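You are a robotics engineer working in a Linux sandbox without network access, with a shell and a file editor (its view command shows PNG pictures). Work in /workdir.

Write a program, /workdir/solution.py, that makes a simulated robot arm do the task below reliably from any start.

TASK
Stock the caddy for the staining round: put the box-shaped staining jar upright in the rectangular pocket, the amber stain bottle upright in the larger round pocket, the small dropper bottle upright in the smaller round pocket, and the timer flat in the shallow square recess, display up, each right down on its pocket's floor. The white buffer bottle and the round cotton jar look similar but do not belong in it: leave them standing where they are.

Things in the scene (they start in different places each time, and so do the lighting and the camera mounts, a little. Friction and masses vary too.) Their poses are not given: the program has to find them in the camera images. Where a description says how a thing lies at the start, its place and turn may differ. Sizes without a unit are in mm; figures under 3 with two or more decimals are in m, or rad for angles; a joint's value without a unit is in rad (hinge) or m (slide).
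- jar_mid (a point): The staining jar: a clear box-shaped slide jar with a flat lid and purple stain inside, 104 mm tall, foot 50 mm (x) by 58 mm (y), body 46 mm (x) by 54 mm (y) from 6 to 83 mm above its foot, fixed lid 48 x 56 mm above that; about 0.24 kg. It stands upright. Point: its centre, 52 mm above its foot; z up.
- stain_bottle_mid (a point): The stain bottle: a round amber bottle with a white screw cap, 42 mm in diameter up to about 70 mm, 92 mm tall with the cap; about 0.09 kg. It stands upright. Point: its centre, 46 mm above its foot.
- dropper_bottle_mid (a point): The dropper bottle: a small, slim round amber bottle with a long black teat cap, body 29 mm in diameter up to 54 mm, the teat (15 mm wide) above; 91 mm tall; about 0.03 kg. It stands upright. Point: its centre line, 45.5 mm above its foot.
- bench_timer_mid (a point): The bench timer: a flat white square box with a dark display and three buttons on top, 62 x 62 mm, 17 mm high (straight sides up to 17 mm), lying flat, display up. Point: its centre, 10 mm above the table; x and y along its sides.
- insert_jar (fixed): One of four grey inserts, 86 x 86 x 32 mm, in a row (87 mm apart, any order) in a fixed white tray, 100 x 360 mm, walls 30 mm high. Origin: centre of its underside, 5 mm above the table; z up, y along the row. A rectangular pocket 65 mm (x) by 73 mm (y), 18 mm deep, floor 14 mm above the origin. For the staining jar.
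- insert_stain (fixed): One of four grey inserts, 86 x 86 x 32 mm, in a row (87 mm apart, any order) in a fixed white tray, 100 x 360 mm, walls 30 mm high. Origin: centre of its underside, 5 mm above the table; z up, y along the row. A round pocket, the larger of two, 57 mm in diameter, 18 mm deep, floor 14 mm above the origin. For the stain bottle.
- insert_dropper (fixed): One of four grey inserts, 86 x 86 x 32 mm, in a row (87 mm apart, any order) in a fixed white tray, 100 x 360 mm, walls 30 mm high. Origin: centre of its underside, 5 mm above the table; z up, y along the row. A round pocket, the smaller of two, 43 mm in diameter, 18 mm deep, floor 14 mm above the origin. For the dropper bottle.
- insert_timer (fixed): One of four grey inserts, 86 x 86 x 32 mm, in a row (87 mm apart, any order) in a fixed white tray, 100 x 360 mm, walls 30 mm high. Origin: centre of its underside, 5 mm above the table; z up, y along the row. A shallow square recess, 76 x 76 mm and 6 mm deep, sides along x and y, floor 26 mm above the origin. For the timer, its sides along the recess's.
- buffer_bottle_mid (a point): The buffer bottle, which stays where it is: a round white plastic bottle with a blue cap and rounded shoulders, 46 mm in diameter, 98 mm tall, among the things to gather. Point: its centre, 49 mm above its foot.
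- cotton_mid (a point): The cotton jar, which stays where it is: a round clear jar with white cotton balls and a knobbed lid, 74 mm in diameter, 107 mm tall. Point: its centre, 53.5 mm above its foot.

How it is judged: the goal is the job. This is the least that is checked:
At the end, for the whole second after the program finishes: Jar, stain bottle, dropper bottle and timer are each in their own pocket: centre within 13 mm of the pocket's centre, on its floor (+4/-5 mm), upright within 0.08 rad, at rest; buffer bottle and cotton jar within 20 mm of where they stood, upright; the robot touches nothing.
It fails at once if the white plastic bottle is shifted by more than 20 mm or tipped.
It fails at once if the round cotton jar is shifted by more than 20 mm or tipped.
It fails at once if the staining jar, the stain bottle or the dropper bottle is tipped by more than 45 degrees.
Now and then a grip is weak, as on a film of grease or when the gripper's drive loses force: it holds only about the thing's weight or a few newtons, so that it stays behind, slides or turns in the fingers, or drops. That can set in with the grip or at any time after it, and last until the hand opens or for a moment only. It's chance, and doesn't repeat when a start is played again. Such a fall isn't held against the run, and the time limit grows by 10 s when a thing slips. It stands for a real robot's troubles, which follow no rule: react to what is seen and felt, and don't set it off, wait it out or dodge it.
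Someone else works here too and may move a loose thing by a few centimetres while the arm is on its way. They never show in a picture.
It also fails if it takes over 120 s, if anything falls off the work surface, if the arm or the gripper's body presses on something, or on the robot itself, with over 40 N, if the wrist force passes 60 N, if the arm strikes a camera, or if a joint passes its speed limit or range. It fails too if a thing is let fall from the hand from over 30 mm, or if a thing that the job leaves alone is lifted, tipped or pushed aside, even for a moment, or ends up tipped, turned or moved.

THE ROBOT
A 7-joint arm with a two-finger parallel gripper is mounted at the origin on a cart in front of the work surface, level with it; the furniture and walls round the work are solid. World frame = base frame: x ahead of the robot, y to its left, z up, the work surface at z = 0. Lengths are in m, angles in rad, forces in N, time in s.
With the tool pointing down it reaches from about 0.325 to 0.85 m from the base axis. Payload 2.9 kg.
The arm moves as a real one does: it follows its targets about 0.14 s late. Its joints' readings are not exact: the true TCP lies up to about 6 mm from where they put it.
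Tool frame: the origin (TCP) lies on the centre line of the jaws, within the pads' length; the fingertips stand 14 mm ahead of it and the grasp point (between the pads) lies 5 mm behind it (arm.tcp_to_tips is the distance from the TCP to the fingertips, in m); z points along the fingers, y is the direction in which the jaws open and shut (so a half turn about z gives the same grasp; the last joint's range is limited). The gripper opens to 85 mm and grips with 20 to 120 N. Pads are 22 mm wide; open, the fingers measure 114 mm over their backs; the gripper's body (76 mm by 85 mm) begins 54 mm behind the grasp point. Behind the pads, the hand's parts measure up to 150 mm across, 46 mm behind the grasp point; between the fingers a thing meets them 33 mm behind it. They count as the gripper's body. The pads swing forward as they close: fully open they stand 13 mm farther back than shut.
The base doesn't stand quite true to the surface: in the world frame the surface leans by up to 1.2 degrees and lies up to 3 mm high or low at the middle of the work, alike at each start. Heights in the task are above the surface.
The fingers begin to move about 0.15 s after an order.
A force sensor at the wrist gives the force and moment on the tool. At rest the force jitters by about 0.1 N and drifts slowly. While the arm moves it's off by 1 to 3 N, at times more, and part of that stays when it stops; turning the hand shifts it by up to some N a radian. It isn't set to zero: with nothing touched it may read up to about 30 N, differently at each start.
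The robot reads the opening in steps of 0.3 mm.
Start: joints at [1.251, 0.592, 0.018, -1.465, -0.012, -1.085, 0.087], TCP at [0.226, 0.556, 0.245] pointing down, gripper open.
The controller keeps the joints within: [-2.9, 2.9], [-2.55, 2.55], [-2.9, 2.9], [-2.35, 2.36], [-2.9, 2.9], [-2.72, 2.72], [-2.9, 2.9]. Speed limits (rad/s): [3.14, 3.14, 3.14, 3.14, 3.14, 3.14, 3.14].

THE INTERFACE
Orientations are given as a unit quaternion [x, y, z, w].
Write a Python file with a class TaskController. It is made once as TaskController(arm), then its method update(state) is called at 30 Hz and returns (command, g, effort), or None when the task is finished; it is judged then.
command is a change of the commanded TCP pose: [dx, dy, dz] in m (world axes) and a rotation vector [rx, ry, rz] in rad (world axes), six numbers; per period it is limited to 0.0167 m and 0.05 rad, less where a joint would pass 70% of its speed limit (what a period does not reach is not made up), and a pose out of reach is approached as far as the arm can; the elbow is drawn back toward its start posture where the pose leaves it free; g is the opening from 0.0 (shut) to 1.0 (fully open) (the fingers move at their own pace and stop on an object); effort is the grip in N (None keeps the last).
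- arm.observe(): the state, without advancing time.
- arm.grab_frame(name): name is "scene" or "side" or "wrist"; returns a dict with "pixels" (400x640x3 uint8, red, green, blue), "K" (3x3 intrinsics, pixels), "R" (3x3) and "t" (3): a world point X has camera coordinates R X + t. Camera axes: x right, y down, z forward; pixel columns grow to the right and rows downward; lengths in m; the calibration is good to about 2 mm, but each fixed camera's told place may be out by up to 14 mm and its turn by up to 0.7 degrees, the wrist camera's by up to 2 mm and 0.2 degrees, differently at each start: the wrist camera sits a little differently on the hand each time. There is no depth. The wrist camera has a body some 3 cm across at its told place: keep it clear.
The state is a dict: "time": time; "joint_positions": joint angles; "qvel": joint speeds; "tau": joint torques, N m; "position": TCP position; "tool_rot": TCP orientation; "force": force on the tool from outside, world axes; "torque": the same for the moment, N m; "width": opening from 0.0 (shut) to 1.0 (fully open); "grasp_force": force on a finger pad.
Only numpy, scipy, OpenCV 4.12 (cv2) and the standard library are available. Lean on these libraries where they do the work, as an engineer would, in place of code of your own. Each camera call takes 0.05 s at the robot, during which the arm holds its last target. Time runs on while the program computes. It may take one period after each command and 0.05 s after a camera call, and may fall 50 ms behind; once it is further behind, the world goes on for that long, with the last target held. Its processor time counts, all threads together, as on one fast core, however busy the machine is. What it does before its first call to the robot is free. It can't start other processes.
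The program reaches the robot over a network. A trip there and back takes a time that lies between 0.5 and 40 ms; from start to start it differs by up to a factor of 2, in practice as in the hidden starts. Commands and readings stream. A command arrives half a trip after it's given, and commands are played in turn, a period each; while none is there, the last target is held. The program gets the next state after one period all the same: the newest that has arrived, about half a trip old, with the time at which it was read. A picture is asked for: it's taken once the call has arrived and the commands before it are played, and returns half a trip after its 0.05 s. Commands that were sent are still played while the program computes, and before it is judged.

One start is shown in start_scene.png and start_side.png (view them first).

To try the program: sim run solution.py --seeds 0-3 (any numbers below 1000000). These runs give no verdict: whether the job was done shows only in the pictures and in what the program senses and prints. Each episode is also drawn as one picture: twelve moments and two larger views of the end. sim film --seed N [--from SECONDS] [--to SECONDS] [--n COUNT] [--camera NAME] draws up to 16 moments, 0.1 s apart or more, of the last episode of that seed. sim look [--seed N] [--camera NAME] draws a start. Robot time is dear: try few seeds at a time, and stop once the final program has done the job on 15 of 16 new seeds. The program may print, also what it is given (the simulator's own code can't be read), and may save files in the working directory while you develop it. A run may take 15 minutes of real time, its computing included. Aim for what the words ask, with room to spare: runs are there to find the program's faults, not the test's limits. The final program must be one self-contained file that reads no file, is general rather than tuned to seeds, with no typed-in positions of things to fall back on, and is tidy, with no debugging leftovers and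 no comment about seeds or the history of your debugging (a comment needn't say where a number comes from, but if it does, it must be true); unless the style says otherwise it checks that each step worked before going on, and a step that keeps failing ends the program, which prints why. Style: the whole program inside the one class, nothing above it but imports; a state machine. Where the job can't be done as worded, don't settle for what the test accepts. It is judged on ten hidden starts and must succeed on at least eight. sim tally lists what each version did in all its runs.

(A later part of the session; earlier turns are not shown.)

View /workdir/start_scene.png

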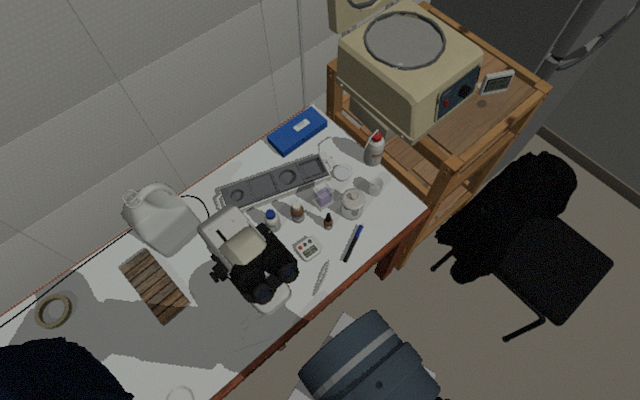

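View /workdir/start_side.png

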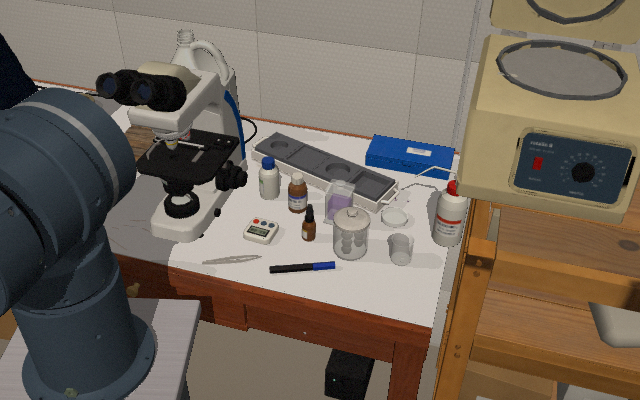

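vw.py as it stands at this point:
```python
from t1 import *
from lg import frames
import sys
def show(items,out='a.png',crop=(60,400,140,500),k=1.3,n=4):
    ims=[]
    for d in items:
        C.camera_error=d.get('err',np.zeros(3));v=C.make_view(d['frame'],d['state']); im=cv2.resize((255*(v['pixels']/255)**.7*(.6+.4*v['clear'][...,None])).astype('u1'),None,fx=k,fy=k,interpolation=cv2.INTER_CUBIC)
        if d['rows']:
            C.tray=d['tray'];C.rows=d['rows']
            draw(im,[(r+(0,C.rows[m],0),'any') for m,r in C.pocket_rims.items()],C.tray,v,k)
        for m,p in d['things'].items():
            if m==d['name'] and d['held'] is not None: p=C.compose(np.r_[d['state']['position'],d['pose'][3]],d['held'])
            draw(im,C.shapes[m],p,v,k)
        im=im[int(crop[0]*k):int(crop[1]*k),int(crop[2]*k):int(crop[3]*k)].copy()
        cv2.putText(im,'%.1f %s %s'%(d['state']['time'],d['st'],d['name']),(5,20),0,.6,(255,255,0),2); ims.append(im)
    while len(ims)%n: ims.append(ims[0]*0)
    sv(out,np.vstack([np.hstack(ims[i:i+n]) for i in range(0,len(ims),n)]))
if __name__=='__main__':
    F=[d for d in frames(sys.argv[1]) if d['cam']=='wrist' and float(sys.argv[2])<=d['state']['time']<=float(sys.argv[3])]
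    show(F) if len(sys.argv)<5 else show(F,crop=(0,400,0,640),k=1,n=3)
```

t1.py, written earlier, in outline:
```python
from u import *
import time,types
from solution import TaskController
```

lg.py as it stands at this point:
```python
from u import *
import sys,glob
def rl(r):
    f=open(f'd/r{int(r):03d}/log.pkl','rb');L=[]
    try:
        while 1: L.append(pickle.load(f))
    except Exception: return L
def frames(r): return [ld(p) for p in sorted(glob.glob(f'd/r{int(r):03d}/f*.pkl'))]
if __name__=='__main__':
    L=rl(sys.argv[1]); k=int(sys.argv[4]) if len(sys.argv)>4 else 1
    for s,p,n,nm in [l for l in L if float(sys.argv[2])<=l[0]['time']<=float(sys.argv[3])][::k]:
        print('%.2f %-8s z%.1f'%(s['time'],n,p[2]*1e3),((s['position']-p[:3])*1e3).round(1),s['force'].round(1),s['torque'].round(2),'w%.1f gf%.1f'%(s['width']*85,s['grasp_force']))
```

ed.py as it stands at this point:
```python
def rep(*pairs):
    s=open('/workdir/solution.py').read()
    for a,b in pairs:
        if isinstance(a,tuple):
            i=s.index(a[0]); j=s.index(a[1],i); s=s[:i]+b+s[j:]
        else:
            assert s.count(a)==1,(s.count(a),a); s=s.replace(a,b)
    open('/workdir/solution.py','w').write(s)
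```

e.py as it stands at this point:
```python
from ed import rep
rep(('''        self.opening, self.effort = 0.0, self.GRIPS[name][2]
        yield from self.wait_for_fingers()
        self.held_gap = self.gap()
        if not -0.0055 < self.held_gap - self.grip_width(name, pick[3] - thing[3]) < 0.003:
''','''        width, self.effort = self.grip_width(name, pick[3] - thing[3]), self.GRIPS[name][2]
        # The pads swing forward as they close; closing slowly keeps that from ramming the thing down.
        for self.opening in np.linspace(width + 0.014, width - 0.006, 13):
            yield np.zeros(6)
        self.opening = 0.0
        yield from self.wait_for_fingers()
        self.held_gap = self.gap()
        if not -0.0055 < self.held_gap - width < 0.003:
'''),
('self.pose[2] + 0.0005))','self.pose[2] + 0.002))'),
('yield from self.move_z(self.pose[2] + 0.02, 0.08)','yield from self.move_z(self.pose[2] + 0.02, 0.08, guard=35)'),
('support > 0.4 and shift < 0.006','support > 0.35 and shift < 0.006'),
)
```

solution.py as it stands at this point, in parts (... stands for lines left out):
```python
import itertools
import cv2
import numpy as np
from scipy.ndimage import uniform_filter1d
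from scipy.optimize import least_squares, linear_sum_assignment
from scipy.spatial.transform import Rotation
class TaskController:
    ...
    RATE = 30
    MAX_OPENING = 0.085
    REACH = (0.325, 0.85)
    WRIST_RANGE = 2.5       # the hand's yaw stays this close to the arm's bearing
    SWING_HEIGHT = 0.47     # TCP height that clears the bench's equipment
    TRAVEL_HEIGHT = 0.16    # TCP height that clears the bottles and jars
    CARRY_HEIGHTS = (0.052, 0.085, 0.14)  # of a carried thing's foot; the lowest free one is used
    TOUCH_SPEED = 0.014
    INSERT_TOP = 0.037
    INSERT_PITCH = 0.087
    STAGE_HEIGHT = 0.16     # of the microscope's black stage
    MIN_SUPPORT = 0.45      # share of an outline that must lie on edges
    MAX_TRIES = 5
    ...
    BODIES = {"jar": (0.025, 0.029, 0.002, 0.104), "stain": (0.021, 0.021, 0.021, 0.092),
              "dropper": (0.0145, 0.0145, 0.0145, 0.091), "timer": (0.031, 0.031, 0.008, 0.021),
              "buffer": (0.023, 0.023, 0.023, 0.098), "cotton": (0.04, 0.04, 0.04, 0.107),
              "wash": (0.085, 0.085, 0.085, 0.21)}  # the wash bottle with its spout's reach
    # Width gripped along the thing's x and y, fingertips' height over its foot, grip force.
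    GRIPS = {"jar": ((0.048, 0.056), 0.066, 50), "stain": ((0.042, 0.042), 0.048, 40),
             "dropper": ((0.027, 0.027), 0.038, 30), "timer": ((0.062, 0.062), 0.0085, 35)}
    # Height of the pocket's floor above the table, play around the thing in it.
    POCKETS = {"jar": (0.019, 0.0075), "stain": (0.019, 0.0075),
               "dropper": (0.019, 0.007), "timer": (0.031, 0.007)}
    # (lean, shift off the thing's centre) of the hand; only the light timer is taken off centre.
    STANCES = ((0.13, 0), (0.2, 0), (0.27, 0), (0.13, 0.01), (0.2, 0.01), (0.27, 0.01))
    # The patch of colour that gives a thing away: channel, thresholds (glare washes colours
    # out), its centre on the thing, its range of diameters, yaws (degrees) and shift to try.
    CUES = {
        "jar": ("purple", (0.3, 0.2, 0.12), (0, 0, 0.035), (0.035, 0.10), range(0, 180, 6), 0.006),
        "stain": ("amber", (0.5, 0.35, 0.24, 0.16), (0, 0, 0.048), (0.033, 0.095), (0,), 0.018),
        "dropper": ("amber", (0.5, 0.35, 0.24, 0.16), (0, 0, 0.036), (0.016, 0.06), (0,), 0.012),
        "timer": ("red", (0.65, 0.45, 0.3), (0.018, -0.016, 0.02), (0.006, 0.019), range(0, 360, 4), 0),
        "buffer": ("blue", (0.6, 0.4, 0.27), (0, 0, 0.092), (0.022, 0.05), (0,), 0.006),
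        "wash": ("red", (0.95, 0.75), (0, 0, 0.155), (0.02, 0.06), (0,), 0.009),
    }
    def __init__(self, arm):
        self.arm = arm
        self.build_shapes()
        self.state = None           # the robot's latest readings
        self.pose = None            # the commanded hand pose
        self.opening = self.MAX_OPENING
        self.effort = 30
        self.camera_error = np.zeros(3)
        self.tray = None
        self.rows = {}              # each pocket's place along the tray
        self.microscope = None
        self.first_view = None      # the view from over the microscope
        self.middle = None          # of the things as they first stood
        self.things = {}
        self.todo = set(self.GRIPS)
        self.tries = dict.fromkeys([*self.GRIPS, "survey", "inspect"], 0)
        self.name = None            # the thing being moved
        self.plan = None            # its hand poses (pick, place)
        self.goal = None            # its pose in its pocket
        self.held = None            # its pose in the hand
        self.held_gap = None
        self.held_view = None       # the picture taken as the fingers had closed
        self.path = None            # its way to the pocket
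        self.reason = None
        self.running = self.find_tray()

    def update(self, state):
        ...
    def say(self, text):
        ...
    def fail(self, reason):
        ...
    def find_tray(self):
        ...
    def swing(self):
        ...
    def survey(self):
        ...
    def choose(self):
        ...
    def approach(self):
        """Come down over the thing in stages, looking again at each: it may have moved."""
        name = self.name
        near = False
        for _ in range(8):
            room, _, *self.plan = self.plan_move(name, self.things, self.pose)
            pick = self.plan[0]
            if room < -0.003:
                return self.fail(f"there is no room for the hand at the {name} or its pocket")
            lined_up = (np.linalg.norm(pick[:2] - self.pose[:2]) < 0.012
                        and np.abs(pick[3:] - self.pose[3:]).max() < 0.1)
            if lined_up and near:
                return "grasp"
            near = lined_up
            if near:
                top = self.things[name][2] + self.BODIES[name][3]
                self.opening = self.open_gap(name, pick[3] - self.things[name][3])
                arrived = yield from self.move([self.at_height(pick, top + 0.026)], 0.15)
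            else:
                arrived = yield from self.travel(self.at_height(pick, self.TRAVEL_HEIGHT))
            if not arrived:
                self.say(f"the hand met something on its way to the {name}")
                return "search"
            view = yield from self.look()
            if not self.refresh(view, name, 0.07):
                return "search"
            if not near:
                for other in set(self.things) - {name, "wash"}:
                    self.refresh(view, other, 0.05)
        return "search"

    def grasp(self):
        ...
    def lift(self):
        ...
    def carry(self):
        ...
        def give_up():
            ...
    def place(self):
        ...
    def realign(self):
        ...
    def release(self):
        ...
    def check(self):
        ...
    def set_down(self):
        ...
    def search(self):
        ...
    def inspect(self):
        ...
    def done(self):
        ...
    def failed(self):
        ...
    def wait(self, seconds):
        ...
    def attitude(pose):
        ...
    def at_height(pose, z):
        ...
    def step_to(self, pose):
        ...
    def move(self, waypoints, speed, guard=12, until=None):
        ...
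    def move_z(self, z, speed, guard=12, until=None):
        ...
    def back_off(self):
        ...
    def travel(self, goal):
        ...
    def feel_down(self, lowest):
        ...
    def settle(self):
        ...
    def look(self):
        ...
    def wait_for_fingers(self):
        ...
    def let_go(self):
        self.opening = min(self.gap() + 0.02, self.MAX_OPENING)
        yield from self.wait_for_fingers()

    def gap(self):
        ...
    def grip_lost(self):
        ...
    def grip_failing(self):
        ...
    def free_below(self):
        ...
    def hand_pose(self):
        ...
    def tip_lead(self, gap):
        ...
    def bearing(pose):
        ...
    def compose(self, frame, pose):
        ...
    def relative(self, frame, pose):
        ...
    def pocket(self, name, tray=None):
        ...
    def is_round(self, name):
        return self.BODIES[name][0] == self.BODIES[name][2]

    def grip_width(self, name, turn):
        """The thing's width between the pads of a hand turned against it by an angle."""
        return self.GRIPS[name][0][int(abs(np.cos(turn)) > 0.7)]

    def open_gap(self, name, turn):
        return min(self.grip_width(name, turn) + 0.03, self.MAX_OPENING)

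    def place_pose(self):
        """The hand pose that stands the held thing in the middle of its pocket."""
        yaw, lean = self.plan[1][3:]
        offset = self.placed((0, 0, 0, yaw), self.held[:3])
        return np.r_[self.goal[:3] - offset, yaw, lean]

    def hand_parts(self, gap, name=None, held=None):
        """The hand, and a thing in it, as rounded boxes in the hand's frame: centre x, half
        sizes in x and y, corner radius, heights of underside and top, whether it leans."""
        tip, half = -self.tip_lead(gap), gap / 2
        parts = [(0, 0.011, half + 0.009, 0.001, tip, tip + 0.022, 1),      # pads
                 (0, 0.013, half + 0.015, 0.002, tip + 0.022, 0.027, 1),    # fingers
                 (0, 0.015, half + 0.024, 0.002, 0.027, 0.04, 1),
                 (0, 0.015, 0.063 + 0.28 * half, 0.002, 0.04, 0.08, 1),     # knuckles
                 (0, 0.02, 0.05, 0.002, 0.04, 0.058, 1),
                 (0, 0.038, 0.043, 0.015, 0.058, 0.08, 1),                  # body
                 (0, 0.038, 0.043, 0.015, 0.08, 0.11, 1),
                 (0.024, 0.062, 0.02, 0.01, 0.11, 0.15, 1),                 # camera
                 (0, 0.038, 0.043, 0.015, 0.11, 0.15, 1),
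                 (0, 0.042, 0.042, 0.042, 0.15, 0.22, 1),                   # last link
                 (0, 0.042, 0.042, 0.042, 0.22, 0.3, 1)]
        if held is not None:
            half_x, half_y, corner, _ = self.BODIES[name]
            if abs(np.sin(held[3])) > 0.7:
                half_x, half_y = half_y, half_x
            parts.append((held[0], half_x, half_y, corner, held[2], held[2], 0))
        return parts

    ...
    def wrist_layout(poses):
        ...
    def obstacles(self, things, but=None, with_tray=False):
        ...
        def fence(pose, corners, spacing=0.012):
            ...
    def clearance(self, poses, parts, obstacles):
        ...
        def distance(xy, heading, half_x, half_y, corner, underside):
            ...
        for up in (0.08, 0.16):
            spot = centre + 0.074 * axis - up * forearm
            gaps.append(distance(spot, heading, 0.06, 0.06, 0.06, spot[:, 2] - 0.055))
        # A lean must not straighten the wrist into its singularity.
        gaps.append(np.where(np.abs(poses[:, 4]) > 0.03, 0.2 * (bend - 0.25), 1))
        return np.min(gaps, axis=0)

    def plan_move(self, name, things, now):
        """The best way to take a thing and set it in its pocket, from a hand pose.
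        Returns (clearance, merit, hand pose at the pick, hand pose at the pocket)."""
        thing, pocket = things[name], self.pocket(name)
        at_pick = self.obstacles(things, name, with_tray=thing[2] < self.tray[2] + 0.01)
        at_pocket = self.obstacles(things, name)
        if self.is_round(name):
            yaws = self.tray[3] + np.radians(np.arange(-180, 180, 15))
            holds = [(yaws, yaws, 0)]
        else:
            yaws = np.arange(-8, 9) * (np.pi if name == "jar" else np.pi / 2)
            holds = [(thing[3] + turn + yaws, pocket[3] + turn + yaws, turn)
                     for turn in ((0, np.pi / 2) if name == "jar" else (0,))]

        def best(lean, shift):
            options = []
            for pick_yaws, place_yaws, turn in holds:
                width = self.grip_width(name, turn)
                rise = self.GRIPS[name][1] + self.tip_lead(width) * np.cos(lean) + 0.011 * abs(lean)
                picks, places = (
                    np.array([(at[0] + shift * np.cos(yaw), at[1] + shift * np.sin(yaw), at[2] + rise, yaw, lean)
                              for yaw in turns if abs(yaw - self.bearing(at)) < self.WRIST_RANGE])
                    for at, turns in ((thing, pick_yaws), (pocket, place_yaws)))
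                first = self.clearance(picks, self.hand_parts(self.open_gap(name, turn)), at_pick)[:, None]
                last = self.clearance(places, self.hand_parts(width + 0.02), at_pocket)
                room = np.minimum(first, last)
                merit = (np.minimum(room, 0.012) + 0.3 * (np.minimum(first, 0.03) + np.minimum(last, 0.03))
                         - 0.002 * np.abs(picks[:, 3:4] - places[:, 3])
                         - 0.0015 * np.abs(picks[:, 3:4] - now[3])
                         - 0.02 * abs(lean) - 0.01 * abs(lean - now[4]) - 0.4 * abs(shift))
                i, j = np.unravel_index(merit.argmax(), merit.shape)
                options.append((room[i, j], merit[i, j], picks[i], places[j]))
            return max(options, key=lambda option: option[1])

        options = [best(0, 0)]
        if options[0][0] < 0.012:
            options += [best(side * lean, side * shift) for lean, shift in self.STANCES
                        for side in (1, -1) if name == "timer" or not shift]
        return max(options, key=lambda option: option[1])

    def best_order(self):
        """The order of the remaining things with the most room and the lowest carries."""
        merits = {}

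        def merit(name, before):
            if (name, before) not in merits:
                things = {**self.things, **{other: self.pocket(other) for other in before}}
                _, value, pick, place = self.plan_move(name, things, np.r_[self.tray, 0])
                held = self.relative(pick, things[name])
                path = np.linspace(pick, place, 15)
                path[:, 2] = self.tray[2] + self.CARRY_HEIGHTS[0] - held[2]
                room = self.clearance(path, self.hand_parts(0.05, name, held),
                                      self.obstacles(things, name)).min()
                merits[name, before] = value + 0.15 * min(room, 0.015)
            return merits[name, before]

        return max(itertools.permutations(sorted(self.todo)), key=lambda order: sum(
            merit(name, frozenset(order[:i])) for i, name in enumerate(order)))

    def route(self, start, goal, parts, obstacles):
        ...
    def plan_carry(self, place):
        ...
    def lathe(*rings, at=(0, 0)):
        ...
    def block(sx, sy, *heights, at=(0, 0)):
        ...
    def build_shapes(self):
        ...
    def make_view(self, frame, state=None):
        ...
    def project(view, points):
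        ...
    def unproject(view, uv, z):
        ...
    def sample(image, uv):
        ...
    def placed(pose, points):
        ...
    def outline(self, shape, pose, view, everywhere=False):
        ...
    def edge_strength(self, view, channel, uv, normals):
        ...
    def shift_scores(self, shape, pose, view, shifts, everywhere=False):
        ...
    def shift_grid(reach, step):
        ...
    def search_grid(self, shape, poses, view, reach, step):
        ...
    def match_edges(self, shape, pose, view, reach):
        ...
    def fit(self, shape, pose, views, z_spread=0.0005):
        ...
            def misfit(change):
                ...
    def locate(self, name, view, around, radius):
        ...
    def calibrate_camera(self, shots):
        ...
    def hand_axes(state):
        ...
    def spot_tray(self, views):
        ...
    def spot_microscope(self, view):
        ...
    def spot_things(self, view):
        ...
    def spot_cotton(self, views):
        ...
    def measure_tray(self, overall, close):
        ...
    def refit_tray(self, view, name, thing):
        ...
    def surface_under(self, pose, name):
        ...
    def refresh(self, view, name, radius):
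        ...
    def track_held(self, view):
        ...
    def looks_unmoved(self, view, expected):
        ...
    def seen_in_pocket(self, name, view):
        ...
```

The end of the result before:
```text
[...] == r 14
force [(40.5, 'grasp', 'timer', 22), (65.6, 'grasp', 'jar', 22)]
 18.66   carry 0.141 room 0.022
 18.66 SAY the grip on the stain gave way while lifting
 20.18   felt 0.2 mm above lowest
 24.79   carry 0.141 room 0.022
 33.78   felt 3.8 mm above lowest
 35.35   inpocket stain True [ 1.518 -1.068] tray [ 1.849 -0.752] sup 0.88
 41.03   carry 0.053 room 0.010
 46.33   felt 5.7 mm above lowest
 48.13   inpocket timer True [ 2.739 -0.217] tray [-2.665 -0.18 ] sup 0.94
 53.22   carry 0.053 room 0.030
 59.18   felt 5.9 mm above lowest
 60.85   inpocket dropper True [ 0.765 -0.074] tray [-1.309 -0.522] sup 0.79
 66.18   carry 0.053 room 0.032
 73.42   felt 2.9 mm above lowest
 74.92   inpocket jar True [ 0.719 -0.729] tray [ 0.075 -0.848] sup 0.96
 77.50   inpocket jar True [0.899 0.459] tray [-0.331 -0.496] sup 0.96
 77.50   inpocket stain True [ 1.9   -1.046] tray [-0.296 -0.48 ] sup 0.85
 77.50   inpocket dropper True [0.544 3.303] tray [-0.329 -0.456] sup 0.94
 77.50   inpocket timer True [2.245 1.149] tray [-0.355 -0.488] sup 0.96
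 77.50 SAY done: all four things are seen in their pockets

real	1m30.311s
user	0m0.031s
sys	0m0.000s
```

```bash
cd /workdir && python3 vw.py 13 6 27 x; cat d/r013/txt | head -30
```

View /workdir/a.png

```text
  0.00 find_tray None [0.224 0.552 0.237 1.185 0.   ] gap 0.0849 gf 0.0
  2.43 swing None [0.224 0.551 0.47  1.184 0.   ] gap 0.0849 gf 0.0
  6.83 survey None [ 0.442 -0.228  0.47  -0.476  0.   ] gap 0.0849 gf 0.0
 11.53 choose stain [ 0.359 -0.339  0.27  -0.601  0.   ] gap 0.0849 gf 0.0
 13.06 approach stain [ 0.36  -0.34   0.269 -0.598  0.   ] gap 0.0849 gf 0.0
 14.39   refresh stain True [-0.331  0.001 -0.055 -9.685] sup 0.78
 15.29   refresh stain True [  0.235   0.233  -0.097 -25.716] sup 0.88
 15.29 grasp stain [ 0.416 -0.387  0.118 -0.077  0.   ] gap 0.0720 gf 0.0
 17.79   carry 0.052 room 0.031
 17.79 lift stain [ 0.416 -0.387  0.062 -0.077  0.   ] gap 0.0398 gf 41.3
 18.56   held 0.0 [-0.535  0.197 -1.787 10.329] sup 0.82
 19.46   held 0.0 [-0.722  0.207 -2.209 10.723] sup 0.79
 19.46 carry stain [ 0.416 -0.387  0.112 -0.077  0.   ] gap 0.0398 gf 40.4
 21.49 place stain [ 0.642 -0.269  0.112 -0.077  0.   ] gap 0.0398 gf 40.4
 21.69   held 0.0 [-0.247  0.073 -1.402 22.742] sup 0.83
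 25.09   felt 3.1 mm above lowest
 25.09 release stain [ 0.646 -0.271  0.078 -0.077  0.   ] gap 0.0398 gf 41.4
 26.49 check stain [ 0.646 -0.271  0.175 -0.077  0.   ] gap 0.0599 gf 0.0
 26.69   inpocket stain True [1.722 0.788] tray [ 3.956 -0.067] sup 0.68
 26.69 SAY the stain is in its pocket
 26.69 choose timer [ 0.646 -0.271  0.175 -0.077  0.   ] gap 0.0599 gf 0.0
 27.17 SAY giving up: there is no room for the hand at the timer or its pocket
 27.17 failed timer [ 0.646 -0.271  0.175 -0.077  0.   ] gap 0.0599 gf 0.0
```

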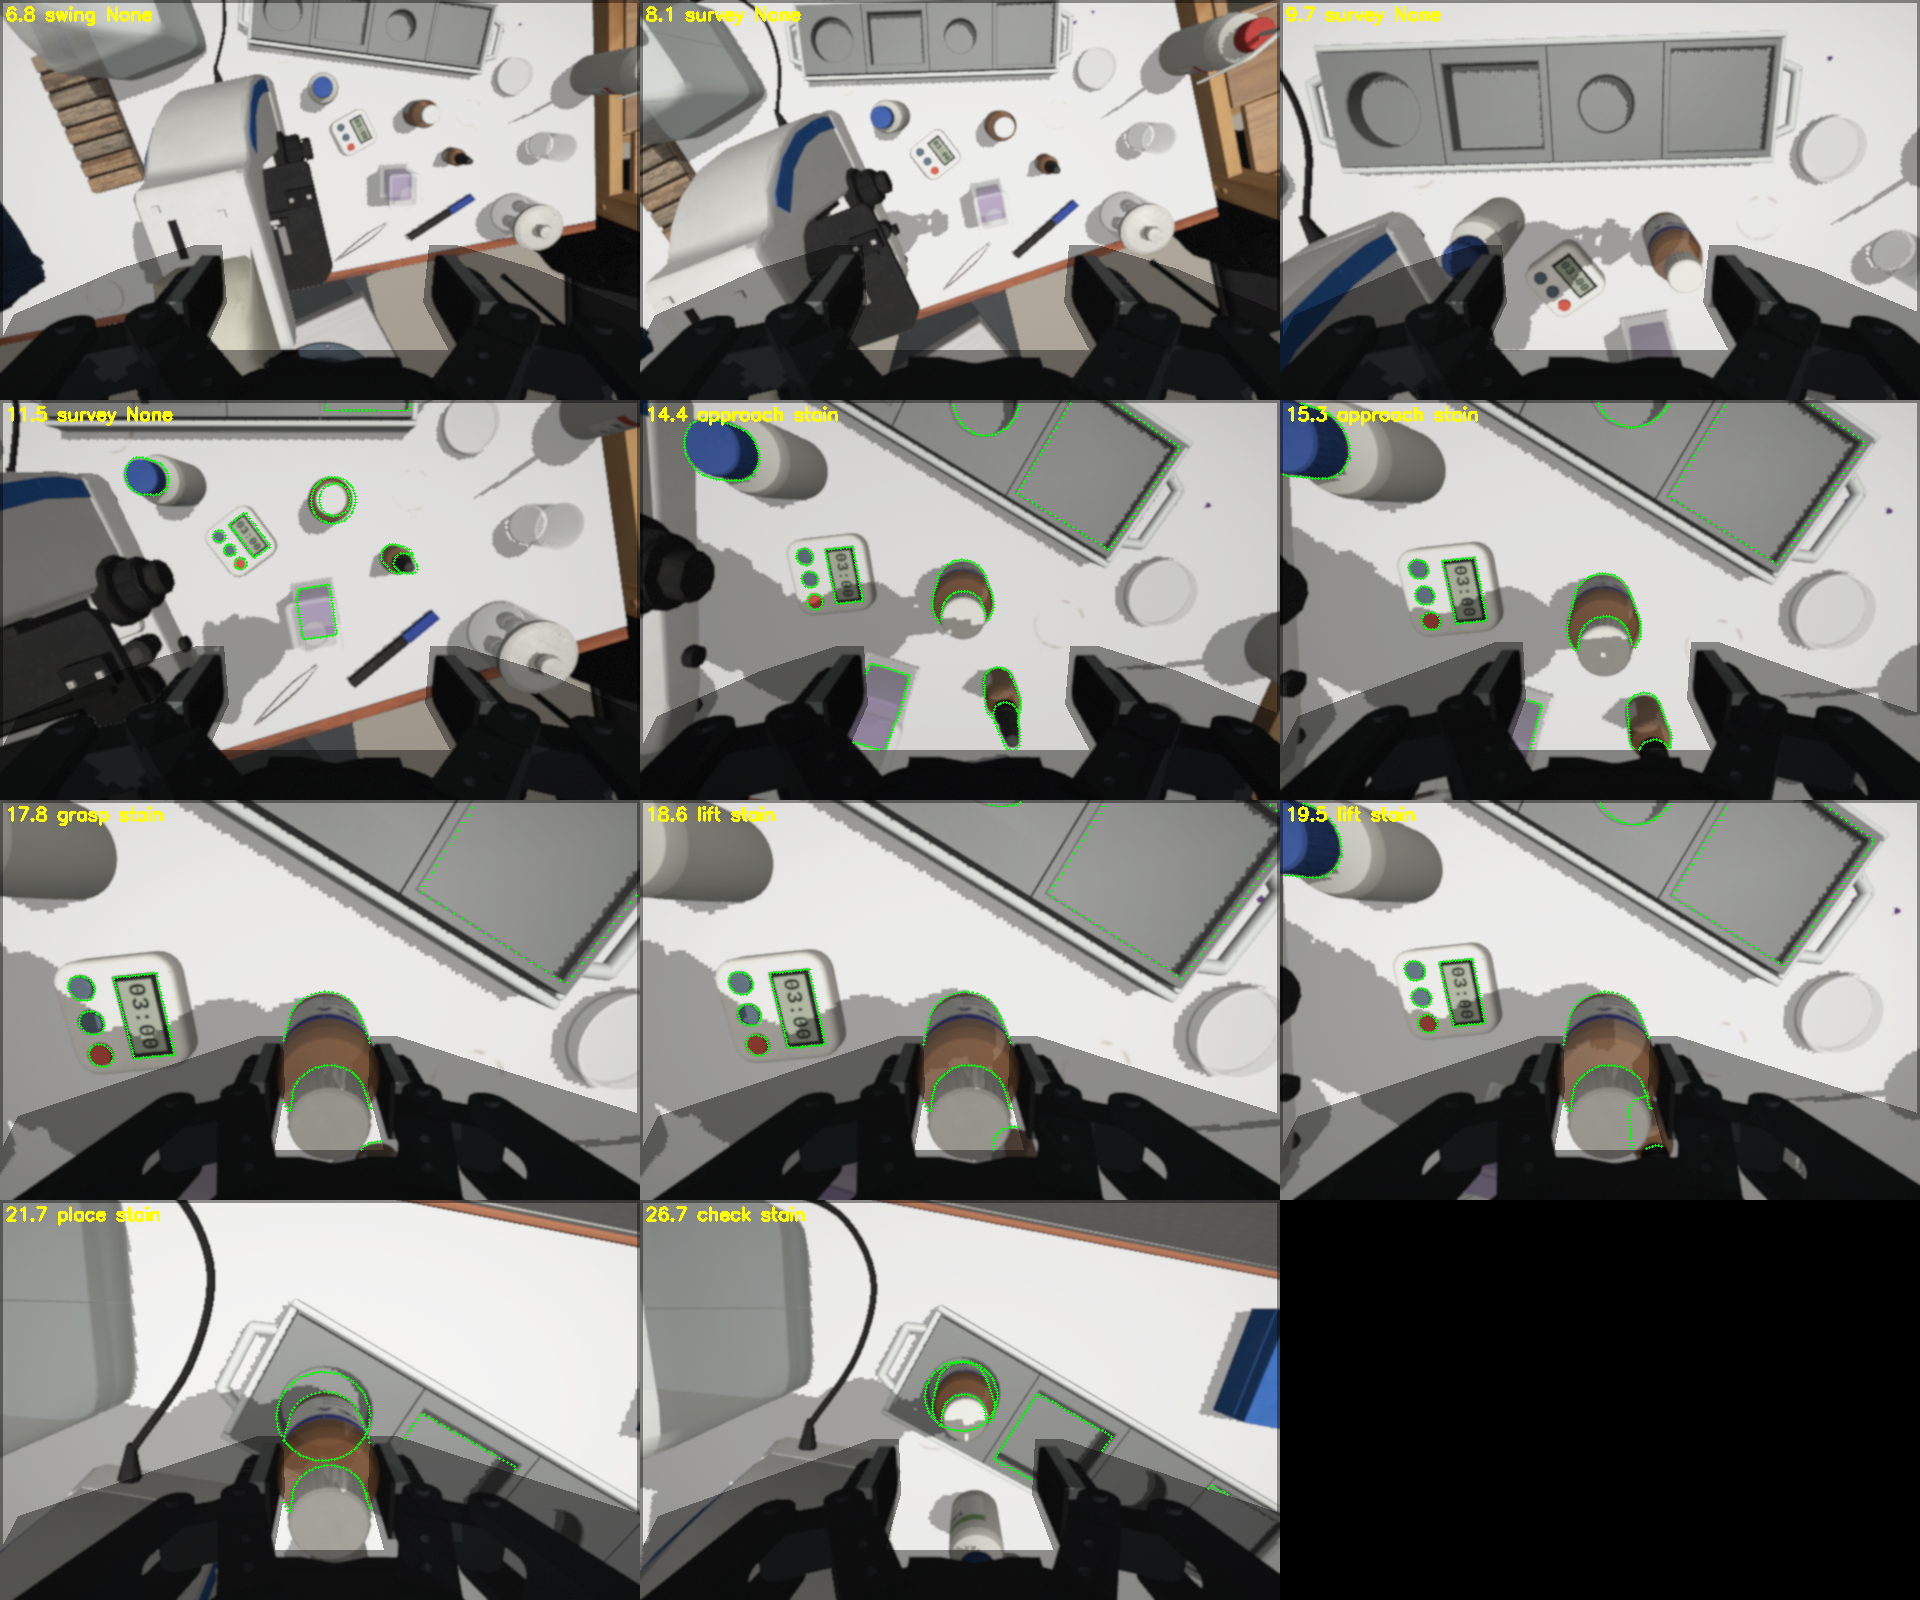

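```bash
cd /workdir && cat > t11.py <<'E'
from t1 import *
from lg import frames
import sys
d=frames(sys.argv[1])[int(sys.argv[2])]; n=sys.argv[3]
C.tray=d['tray'];C.rows=d['rows'];C.microscope=d['scope'];T=d['things'];print(T,C.microscope,C.tray,{k:C.relative(C.microscope,v)[:2] for k,v in T.items()})
print(C.plan_move(n,T,np.r_[C.tray,0]))
th=T[n];w=.062
for k in range(-8,9):
    yaw=th[3]+k*np.pi/2
    if abs(yaw-C.bearing(th))>C.WRIST_RANGE: continue
    for lean in (-.4,-.27,-.13,0,.13,.27,.4):
        rise=C.GRIPS[n][1]+C.tip_lead(w)*np.cos(lean)+.011*abs(lean)
        p=np.array([[th[0],th[1],th[2]+rise,yaw,lean]]); P=C.hand_parts(.085)
        base=C.obstacles({},n,True)
        f=lambda P,o:round(C.clearance(p,P,o)[0]*1000)
        print('%.2f %.2f'%(yaw,lean),'wrist',f([],base),'fixed',[f([q],base) for q in P],{m:f(P,np.array(C.obstacles({m:T[m]})[len(C.obstacles({})):])) for m in T if m!=n and f(P,np.array(C.obstacles({m:T[m]})[len(C.obstacles({})):]))<20})
E
python3 t11.py 13 -1 timer
```

```text
{'jar': array([ 0.3278, -0.311 , -0.0002,  1.1621]), 'stain': array([ 0.647 , -0.2707,  0.0189, -0.066 ]), 'dropper': array([ 0.3302, -0.4128, -0.0001, -0.0001]), 'timer': array([ 0.4346, -0.2854, -0.0002,  3.1643]), 'buffer': array([ 0.5185, -0.2695, -0.0004, -0.0572]), 'wash': array([ 0.3485, -0.6477, -0.0001,  0.0085]), 'cotton': array([ 0.1802, -0.4733, -0.0002, -0.0025])} [ 0.4431 -0.2118  0.     -0.2515] [ 0.5691 -0.3769 -0.0001 -0.6007] {'jar': array([-0.0871, -0.1248]), 'stain': array([ 0.2121, -0.0063]), 'dropper': array([-0.0594, -0.2228]), 'timer': array([ 0.0101, -0.0734]), 'buffer': array([ 0.0874, -0.0371]), 'wash': array([ 0.0168, -0.4457]), 'cotton': array([-0.1896, -0.3187])}
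(np.float64(-0.006544574669690814), np.float64(-0.0016898742525889075), array([ 0.4346, -0.2854,  0.0162,  0.0227,  0.    ]), array([ 0.4953, -0.4846,  0.0473, -0.6007,  0.    ]))
-1.55 -0.40 wrist -43 fixed [-43, -43, -43, -43, -43, -43, -43, -43, -43, -43, -43] {'jar': 11, 'buffer': -14}
-1.55 -0.27 wrist -38 fixed [-38, -38, -38, -38, -38, -38, -38, -38, -38, -38, -38] {'jar': -1, 'stain': -1, 'dropper': -1, 'buffer': -14, 'wash': -1, 'cotton': -1}
-1.55 -0.13 wrist -23 fixed [-23, -23, -23, -23, -23, -23, -23, -23, -23, -23, -23] {'jar': 3, 'stain': 11, 'dropper': 11, 'buffer': -14, 'wash': 11, 'cotton': 11}
-1.55 0.00 wrist -6 fixed [-6, -6, -6, -6, -6, -6, -6, -6, -6, -6, -6] {'jar': -2, 'buffer': -14}
-1.55 0.13 wrist 4 fixed [4, 4, 4, 4, 4, 4, 4, 4, 4, 4, 4] {'jar': -4, 'buffer': -12}
-1.55 0.27 wrist 40 fixed [40, 40, 40, 32, 40, 40, 40, 40, 40, 40, 40] {'jar': -4, 'buffer': -8}
-1.55 0.40 wrist 40 fixed [40, 40, 40, 26, 40, 40, 40, 40, 40, 40, 40] {'jar': -4, 'buffer': -4}
0.02 -0.40 wrist 9 fixed [9, 9, 4, -3, 9, 9, 9, 9, 9, 9, 9] {'jar': -7, 'stain': 9, 'dropper': 9, 'buffer': 9, 'wash': 9, 'cotton': 9}
0.02 -0.27 wrist 3 fixed [3, 3, 2, -3, 3, 3, 3, 3, 3, 3, 3] {'jar': 3, 'stain': 3, 'dropper': 3, 'buffer': 3, 'wash': 3, 'cotton': 3}
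0.02 -0.13 wrist 2 fixed [2, 2, 2, -4, 2, 2, 2, 2, 2, 2, 2] {'jar': 15, 'stain': 15, 'dropper': 15, 'buffer': 15, 'wash': 15, 'cotton': 15}
0.02 0.00 wrist -6 fixed [-6, -6, -6, -7, -6, -6, -6, -6, -6, -6, -6] {}
0.02 0.13 wrist -13 fixed [-13, -13, -13, -13, -13, -13, -13, -13, -13, -13, -13] {'buffer': 9}
0.02 0.27 wrist -4 fixed [-4, -4, -4, -10, -4, -4, -4, -4, -4, -4, -4] {'buffer': -5}
0.02 0.40 wrist -4 fixed [-4, -4, -4, -13, -4, -4, -4, -4, -4, -4, -4] {'buffer': -17}
1.59 -0.40 wrist 40 fixed [40, 40, 40, 26, 40, 40, 40, 30, 40, 40, 40] {'jar': -4, 'buffer': -4}
1.59 -0.27 wrist 40 fixed [40, 40, 40, 32, 40, 40, 40, 20, 40, 40, 40] {'jar': -4, 'buffer': -8}
1.59 -0.13 wrist 4 fixed [4, 4, 4, 4, 4, 4, 4, 2, 4, 4, 4] {'jar': -4, 'buffer': -12}
1.59 0.00 wrist -6 fixed [-6, -6, -6, -6, -6, -6, -6, -10, -6, -6, -6] {'jar': -2, 'buffer': -14}
1.59 0.13 wrist -23 fixed [-23, -23, -23, -23, -23, -23, -23, -23, -23, -23, -23] {'jar': 3, 'stain': 11, 'dropper': 11, 'buffer': -14, 'wash': 11, 'cotton': 11}
1.59 0.27 wrist -38 fixed [-38, -38, -38, -38, -38, -38, -38, -38, -38, -38, -38] {'jar': -1, 'stain': -1, 'dropper': -1, 'buffer': -14, 'wash': -1, 'cotton': -1}
1.59 0.40 wrist -43 fixed [-43, -43, -43, -43, -43, -43, -43, -43, -43, -43, -43] {'jar': 11, 'buffer': -14}
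```

```bash
cd /workdir && cat > t12.py <<'E'
from t1 import *
from lg import frames
import glob,itertools
seen=[]
for r in range(3,len(glob.glob('d/r*'))):
    d=[f for f in frames(r) if f['st']=='approach']
    if not d or d[0].get('scope') is None: continue
    d=d[0];T=d['things'];key=T['cotton'][:2].round(2).tolist()
    if key in seen: continue
    seen.append(key)
    g=min((np.linalg.norm(T[a][:2]-T[b][:2])-np.hypot(*C.BODIES[a][:2])/(1.414 if C.is_round(a) else 1)-np.hypot(*C.BODIES[b][:2])/(1.414 if C.is_round(b) else 1),a,b) for a,b in itertools.combinations([n for n in T if n!='wash'],2))
    print(r,d['scope'].round(3),d['tray'].round(3),{k[:3]:(C.relative(d['scope'],v)[:2]*1000).astype(int).tolist() for k,v in sorted(T.items()) if k!='wash'},int(g[0]*1000),g[1:])
E
python3 t12.py; sim --help | head -30
```

```text
3 [ 0.438 -0.212 -0.    -0.257] [ 0.554 -0.38  -0.    -0.612] {'buf': [70, -51], 'cot': [-164, -399], 'dro': [1, -108], 'jar': [-20, -221], 'sta': [-52, -43], 'tim': [-96, -147]} 23 ('jar', 'timer')
4 [ 0.446 -0.211  0.    -0.256] [ 0.563 -0.366  0.001 -0.481] {'buf': [40, -47], 'cot': [-80, -277], 'dro': [-73, -38], 'jar': [5, -120], 'sta': [-74, -166], 'tim': [8, -225]} 19 ('jar', 'buffer')
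5 [ 0.444 -0.211  0.    -0.253] [ 0.564 -0.385 -0.002 -0.612] {'buf': [57, -66], 'cot': [-56, -272], 'dro': [16, -130], 'jar': [-99, -181], 'sta': [22, -216], 'tim': [-74, -52]} 21 ('jar', 'cotton')
6 [ 0.446 -0.213  0.    -0.255] [ 0.563 -0.386  0.002 -0.557] {'buf': [-76, -70], 'cot': [-92, -286], 'dro': [5, -105], 'jar': [-79, -161], 'sta': [1, -242], 'tim': [66, -40]} 29 ('jar', 'buffer')
8 [ 0.445 -0.213  0.    -0.255] [ 0.565 -0.385  0.001 -0.56 ] {'buf': [-74, -70], 'cot': [-90, -285], 'dro': [6, -104], 'jar': [-77, -161], 'sta': [3, -241], 'tim': [68, -39]} 29 ('jar', 'buffer')
9 [ 0.445 -0.212  0.    -0.258] [ 0.556 -0.388  0.    -0.53 ] {'buf': [53, -43], 'cot': [-79, -265], 'dro': [-109, -170], 'jar': [11, -100], 'sta': [-71, -103], 'tim': [10, -192]} 9 ('jar', 'buffer')
12 [ 0.446 -0.213  0.    -0.253] [ 0.561 -0.389  0.001 -0.52 ] {'buf': [36, -38], 'cot': [-75, -266], 'dro': [-79, -74], 'jar': [6, -219], 'sta': [-111, -134], 'tim': [35, -122]} 16 ('jar', 'cotton')
13 [ 0.443 -0.212  0.    -0.252] [ 0.569 -0.377 -0.    -0.601] {'buf': [86, -36], 'cot': [-189, -318], 'dro': [-61, -223], 'jar': [-86, -124], 'sta': [17, -176], 'tim': [9, -73]} 18 ('timer', 'buffer')
14 [ 0.445 -0.212  0.    -0.257] [ 0.559 -0.382  0.001 -0.541] {'buf': [67, -32], 'cot': [-51, -285], 'dro': [2, -126], 'jar': [-121, -167], 'sta': [-80, -56], 'tim': [9, -210]} 12 ('timer', 'cotton')
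usage: sim [-h] {run,look,film,tally} ...

positional arguments:
  {run,look,film,tally}

options:
  -h, --help            show this help message and exit
```

```bash
cd /workdir && cat > t13.py <<'E'
from t1 import *
import itertools,sys
from multiprocessing import Pool
S=np.array([(62,-45),(-72,-55),(5,-105),(-95,-155),(5,-215)])/1000
R=dict(jar=.038,timer=.041,stain=.021,dropper=.0145,buffer=.023,cotton=.04)
def one(seed):
    g=np.random.default_rng(seed)
    C.microscope=np.array([.445,-.212,0,-.255]); C.tray=np.array([g.uniform(.552,.57),g.uniform(-.39,-.365),0,g.uniform(-.62,-.47)])
    C.rows=dict(zip(C.GRIPS,g.permutation((np.arange(4)-1.5)*.087)))
    N=list(g.permutation(['jar','timer','stain','dropper','buffer']))
    for _ in range(5000):
        P={n:s+g.uniform(-.033,.033,2) for n,s in zip(N,S)}; P['cotton']=np.array([-.075,-.275])+g.uniform(-.025,.025,2)
        if all(np.linalg.norm(P[a]-P[b])>R[a]+R[b]+.012 for a,b in itertools.combinations(P,2)) and all(P[n][1]<-R[n]*.8-(.012 if P[n][0]<.05 else .005) for n in P): break
    T={n:C.compose(C.microscope,np.r_[p,0,g.uniform(0,6.28)]) for n,p in P.items()}; T['wash']=np.array([.347,-.646,0,0])
    C.things=T;C.todo=set(C.GRIPS);out={};t=time.process_time();o=C.best_order();t=time.process_time()-t
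    for n in o:
        r=C.plan_move(n,T,np.r_[C.tray,0]);out[n]=round(r[0]*1000);T[n]=C.pocket(n)
    return seed,out,{n:(p*1000).astype(int).tolist() for n,p in P.items() if out.get(n,9)<3 or n=='buffer'},t
if __name__=='__main__':
    X=Pool(4).map(one,range(160)); m=np.array([min(x[1].values()) for x in X])
    for x in X:
        if min(x[1].values())<0: print(x[:3])
    print([(k,(m<k).mean()) for k in(-3,0,3,6)],np.mean([x[3] for x in X]),np.max([x[3] for x in X]))
E
OMP_NUM_THREADS=1 python3 t13.py
```

```text
(2, {'timer': 10, 'jar': -2, 'stain': 20, 'dropper': 18}, {np.str_('jar'): [-48, -45], np.str_('buffer'): [-1, -103]})
(4, {'jar': -5, 'timer': 5, 'dropper': 11, 'stain': 20}, {np.str_('jar'): [-71, -48], np.str_('buffer'): [4, -134]})
(7, {'jar': 25, 'timer': -1, 'stain': 26, 'dropper': 20}, {np.str_('timer'): [94, -63], np.str_('buffer'): [32, -206]})
(16, {'stain': 30, 'dropper': 13, 'timer': -10, 'jar': 11}, {np.str_('timer'): [64, -40], np.str_('buffer'): [-8, -72]})
(24, {'dropper': 13, 'stain': 4, 'jar': 10, 'timer': -3}, {np.str_('timer'): [-78, -58], np.str_('buffer'): [0, -118]})
(38, {'dropper': 11, 'timer': 6, 'jar': -4, 'stain': 29}, {np.str_('jar'): [-63, -46], np.str_('buffer'): [-89, -152]})
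(51, {'jar': 20, 'dropper': 20, 'timer': -1, 'stain': 10}, {np.str_('timer'): [-96, -50], np.str_('buffer'): [-20, -90]})
(54, {'timer': -4, 'stain': 20, 'dropper': 36, 'jar': 12}, {np.str_('timer'): [-47, -82], np.str_('buffer'): [22, -124]})
(55, {'timer': -2, 'stain': 14, 'jar': 10, 'dropper': 25}, {np.str_('timer'): [91, -73], np.str_('buffer'): [-105, -182]})
(63, {'jar': 24, 'stain': 16, 'timer': -1, 'dropper': 20}, {np.str_('timer'): [-40, -65], np.str_('buffer'): [19, -211]})
(86, {'dropper': -4, 'jar': 28, 'stain': 14, 'timer': 27}, {np.str_('dropper'): [33, -26], np.str_('buffer'): [8, -73]})
(111, {'dropper': 10, 'timer': -3, 'jar': 38, 'stain': 19}, {np.str_('timer'): [92, -61], np.str_('buffer'): [-100, -161]})
(126, {'timer': -5, 'stain': 20, 'dropper': 5, 'jar': 28}, {np.str_('buffer'): [75, -56], np.str_('timer'): [31, -195]})
(127, {'stain': 11, 'jar': 12, 'dropper': 11, 'timer': -1}, {np.str_('timer'): [-101, -56], np.str_('buffer'): [-66, -147]})
(132, {'timer': -4, 'jar': 26, 'stain': 30, 'dropper': 11}, {np.str_('timer'): [89, -39], np.str_('buffer'): [-103, -176]})
(134, {'jar': 16, 'stain': 13, 'dropper': 16, 'timer': -1}, {np.str_('timer'): [-92, -66], np.str_('buffer'): [-90, -149]})
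(150, {'timer': -2, 'stain': 14, 'jar': 25, 'dropper': 20}, {np.str_('timer'): [74, -39], np.str_('buffer'): [-86, -32]})
(154, {'stain': 9, 'timer': -3, 'jar': 26, 'dropper': 24}, {np.str_('buffer'): [-100, -159], np.str_('timer'): [22, -214]})
(155, {'dropper': 14, 'timer': -2, 'jar': 6, 'stain': 22}, {np.str_('buffer'): [-22, -126], np.str_('timer'): [35, -187]})
[(-3, np.float64(0.04375)), (0, np.float64(0.11875)), (3, np.float64(0.21875)), (6, np.float64(0.3375))] 0.65117871864375 1.0012142599999994
```

```bash
cd /workdir && cat > e.py <<'E'
from ed import rep
rep((('    # (lean, shift off','    # The patch of colour'),'''    LEANS = (0, -0.13, 0.13, -0.2, 0.2, -0.27, 0.27, -0.34, 0.34)
'''),
('''                 (0, 0.015, 0.063 + 0.28 * half, 0.002, 0.04, 0.08, 1),     # knuckles
''','''                 (0, 0.015, half + 0.033, 0.002, 0.04, 0.06, 1),            # knuckles
                 (0, 0.015, 0.063 + 0.25 * half, 0.002, 0.06, 0.1, 1),
'''),
(('    def open_gap','    def place_pose'),''),
('self.opening = self.open_gap(name, pick[3] - self.things[name][3])','self.opening = self.plan[2]'),
('min(self.gap() + 0.02, self.MAX_OPENING)','min(self.gap() + 0.016, self.MAX_OPENING)'),
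('self.plan = None            # its hand poses (pick, place)','self.plan = None            # the hand\'s poses at the pick and the pocket, and its opening'),
(('    def plan_move','    def best_order'),'''    def plan_move(self, name, things, now):
        """The best way to take a thing and set it in its pocket, from a hand pose. Returns
        (clearance, merit, hand pose at the pick, hand pose at the pocket, opening at the pick)."""
        thing, pocket = things[name], self.pocket(name)
        at_pick = self.obstacles(things, name, with_tray=thing[2] < self.tray[2] + 0.01)
        at_pocket = self.obstacles(things, name)
        if self.is_round(name):
            yaws = self.tray[3] + np.radians(np.arange(-180, 180, 15))
            holds = [(yaws, yaws, 0)]
        else:
            yaws = np.arange(-8, 9) * (np.pi if name == "jar" else np.pi / 2)
            holds = [(thing[3] + turn + yaws, pocket[3] + turn + yaws, turn)
                     for turn in ((0, np.pi / 2) if name == "jar" else (0,))]

        def stand(at, yaws, width, stances, aside=0):
            """Hand poses round a thing, per (lean, shift along the pads) and yaw."""
            lean, shift = np.transpose(stances)[..., None]
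            yaw = yaws[np.abs(yaws - self.bearing(at)) < self.WRIST_RANGE]
            c, s = np.cos(yaw), np.sin(yaw)
            rise = self.GRIPS[name][1] + self.tip_lead(width) * np.cos(lean) + 0.011 * np.abs(lean)
            return np.dstack(np.broadcast_arrays(
                at[0] + shift * c - aside * s, at[1] + shift * s + aside * c, at[2] + rise, yaw, lean))

        def room_at(poses, gap, obstacles):
            return self.clearance(np.vstack(poses), self.hand_parts(gap), obstacles).reshape(poses.shape[:2])

        def options(stances, entries):
            """The best yaws and stance for each (spare opening, sideways offset) of the fingers."""
            lean, shift = np.transpose(stances)[..., None, None]
            for pick_yaws, place_yaws, turn in holds:
                width = self.grip_width(name, turn)
                places = stand(pocket, place_yaws, width, stances)
                last = room_at(places, width + 0.016, at_pocket)[:, None]
                for spare, aside in entries:
                    gap = min(width + spare, self.MAX_OPENING)
                    picks = stand(thing, pick_yaws, width, stances, aside)
                    first = room_at(picks, gap, at_pick)[..., None]
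                    room = np.minimum(first, last)
                    merit = (np.minimum(room, 0.012) + 0.3 * (np.minimum(first, 0.02) + np.minimum(last, 0.02))
                             - 0.002 * np.abs(picks[..., 3:4] - places[:, None, :, 3])
                             - 0.0015 * np.abs(picks[..., 3:4] - now[3])
                             - 0.02 * np.abs(lean) - 0.01 * np.abs(lean - now[4])
                             - 0.3 * (np.abs(shift) + abs(aside)) - 0.25 * (0.03 - spare))
                    k, i, j = np.unravel_index(merit.argmax(), merit.shape)
                    yield room[k, i, j], merit[k, i, j], picks[k, i], places[k, j], gap

        best = max(options([(0, 0)], [(0.03, 0)]), key=lambda option: option[1])
        if best[0] >= 0.012:
            return best
        # Only the flat, light timer may be taken off centre, or slid a little by one finger.
        shifts, asides = ((0, -0.011, 0.011), (0, -0.007, 0.007)) if name == "timer" else ((0,), (0,))
        return max(options(list(itertools.product(self.LEANS, shifts)),
                           [(0.03, aside) for aside in asides] + [(0.014, 0)]), key=lambda option: option[1])

'''),
('_, value, pick, place = self','_, value, pick, place, _ = self'),
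('yaw, lean = self.plan[1][3:]','yaw, lean = self.plan[1][3:]'),
)
E
python3 e.py; OMP_NUM_THREADS=1 python3 t13.py; python3 t11.py 13 -1 timer | sed -n 2p
```

```text
(2, {'stain': 20, 'dropper': 18, 'timer': 10, 'jar': -2}, {np.str_('jar'): [-48, -45], np.str_('buffer'): [-1, -103]})
(4, {'jar': -5, 'timer': 5, 'dropper': 11, 'stain': 20}, {np.str_('jar'): [-71, -48], np.str_('buffer'): [4, -134]})
(38, {'timer': 11, 'jar': -4, 'stain': 18, 'dropper': 17}, {np.str_('jar'): [-63, -46], np.str_('buffer'): [-89, -152]})
(55, {'timer': -2, 'stain': 14, 'jar': 10, 'dropper': 20}, {np.str_('timer'): [91, -73], np.str_('buffer'): [-105, -182]})
(86, {'jar': 26, 'dropper': -4, 'stain': 16, 'timer': 19}, {np.str_('dropper'): [33, -26], np.str_('buffer'): [8, -73]})
(111, {'jar': 27, 'dropper': 20, 'stain': 19, 'timer': -1}, {np.str_('timer'): [92, -61], np.str_('buffer'): [-100, -161]})
(132, {'dropper': 15, 'timer': -4, 'jar': 26, 'stain': 20}, {np.str_('timer'): [89, -39], np.str_('buffer'): [-103, -176]})
[(-3, np.float64(0.025)), (0, np.float64(0.04375)), (3, np.float64(0.1)), (6, np.float64(0.2125))] 0.79874092420625 1.3476521310000003
(np.float64(0.002835310939181629), np.float64(-0.0017960229610547301), array([ 0.4238, -0.2927,  0.0176,  0.0227, -0.13  ]), array([ 0.4863, -0.4783,  0.0486, -0.6007, -0.13  ]), 0.085)
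```

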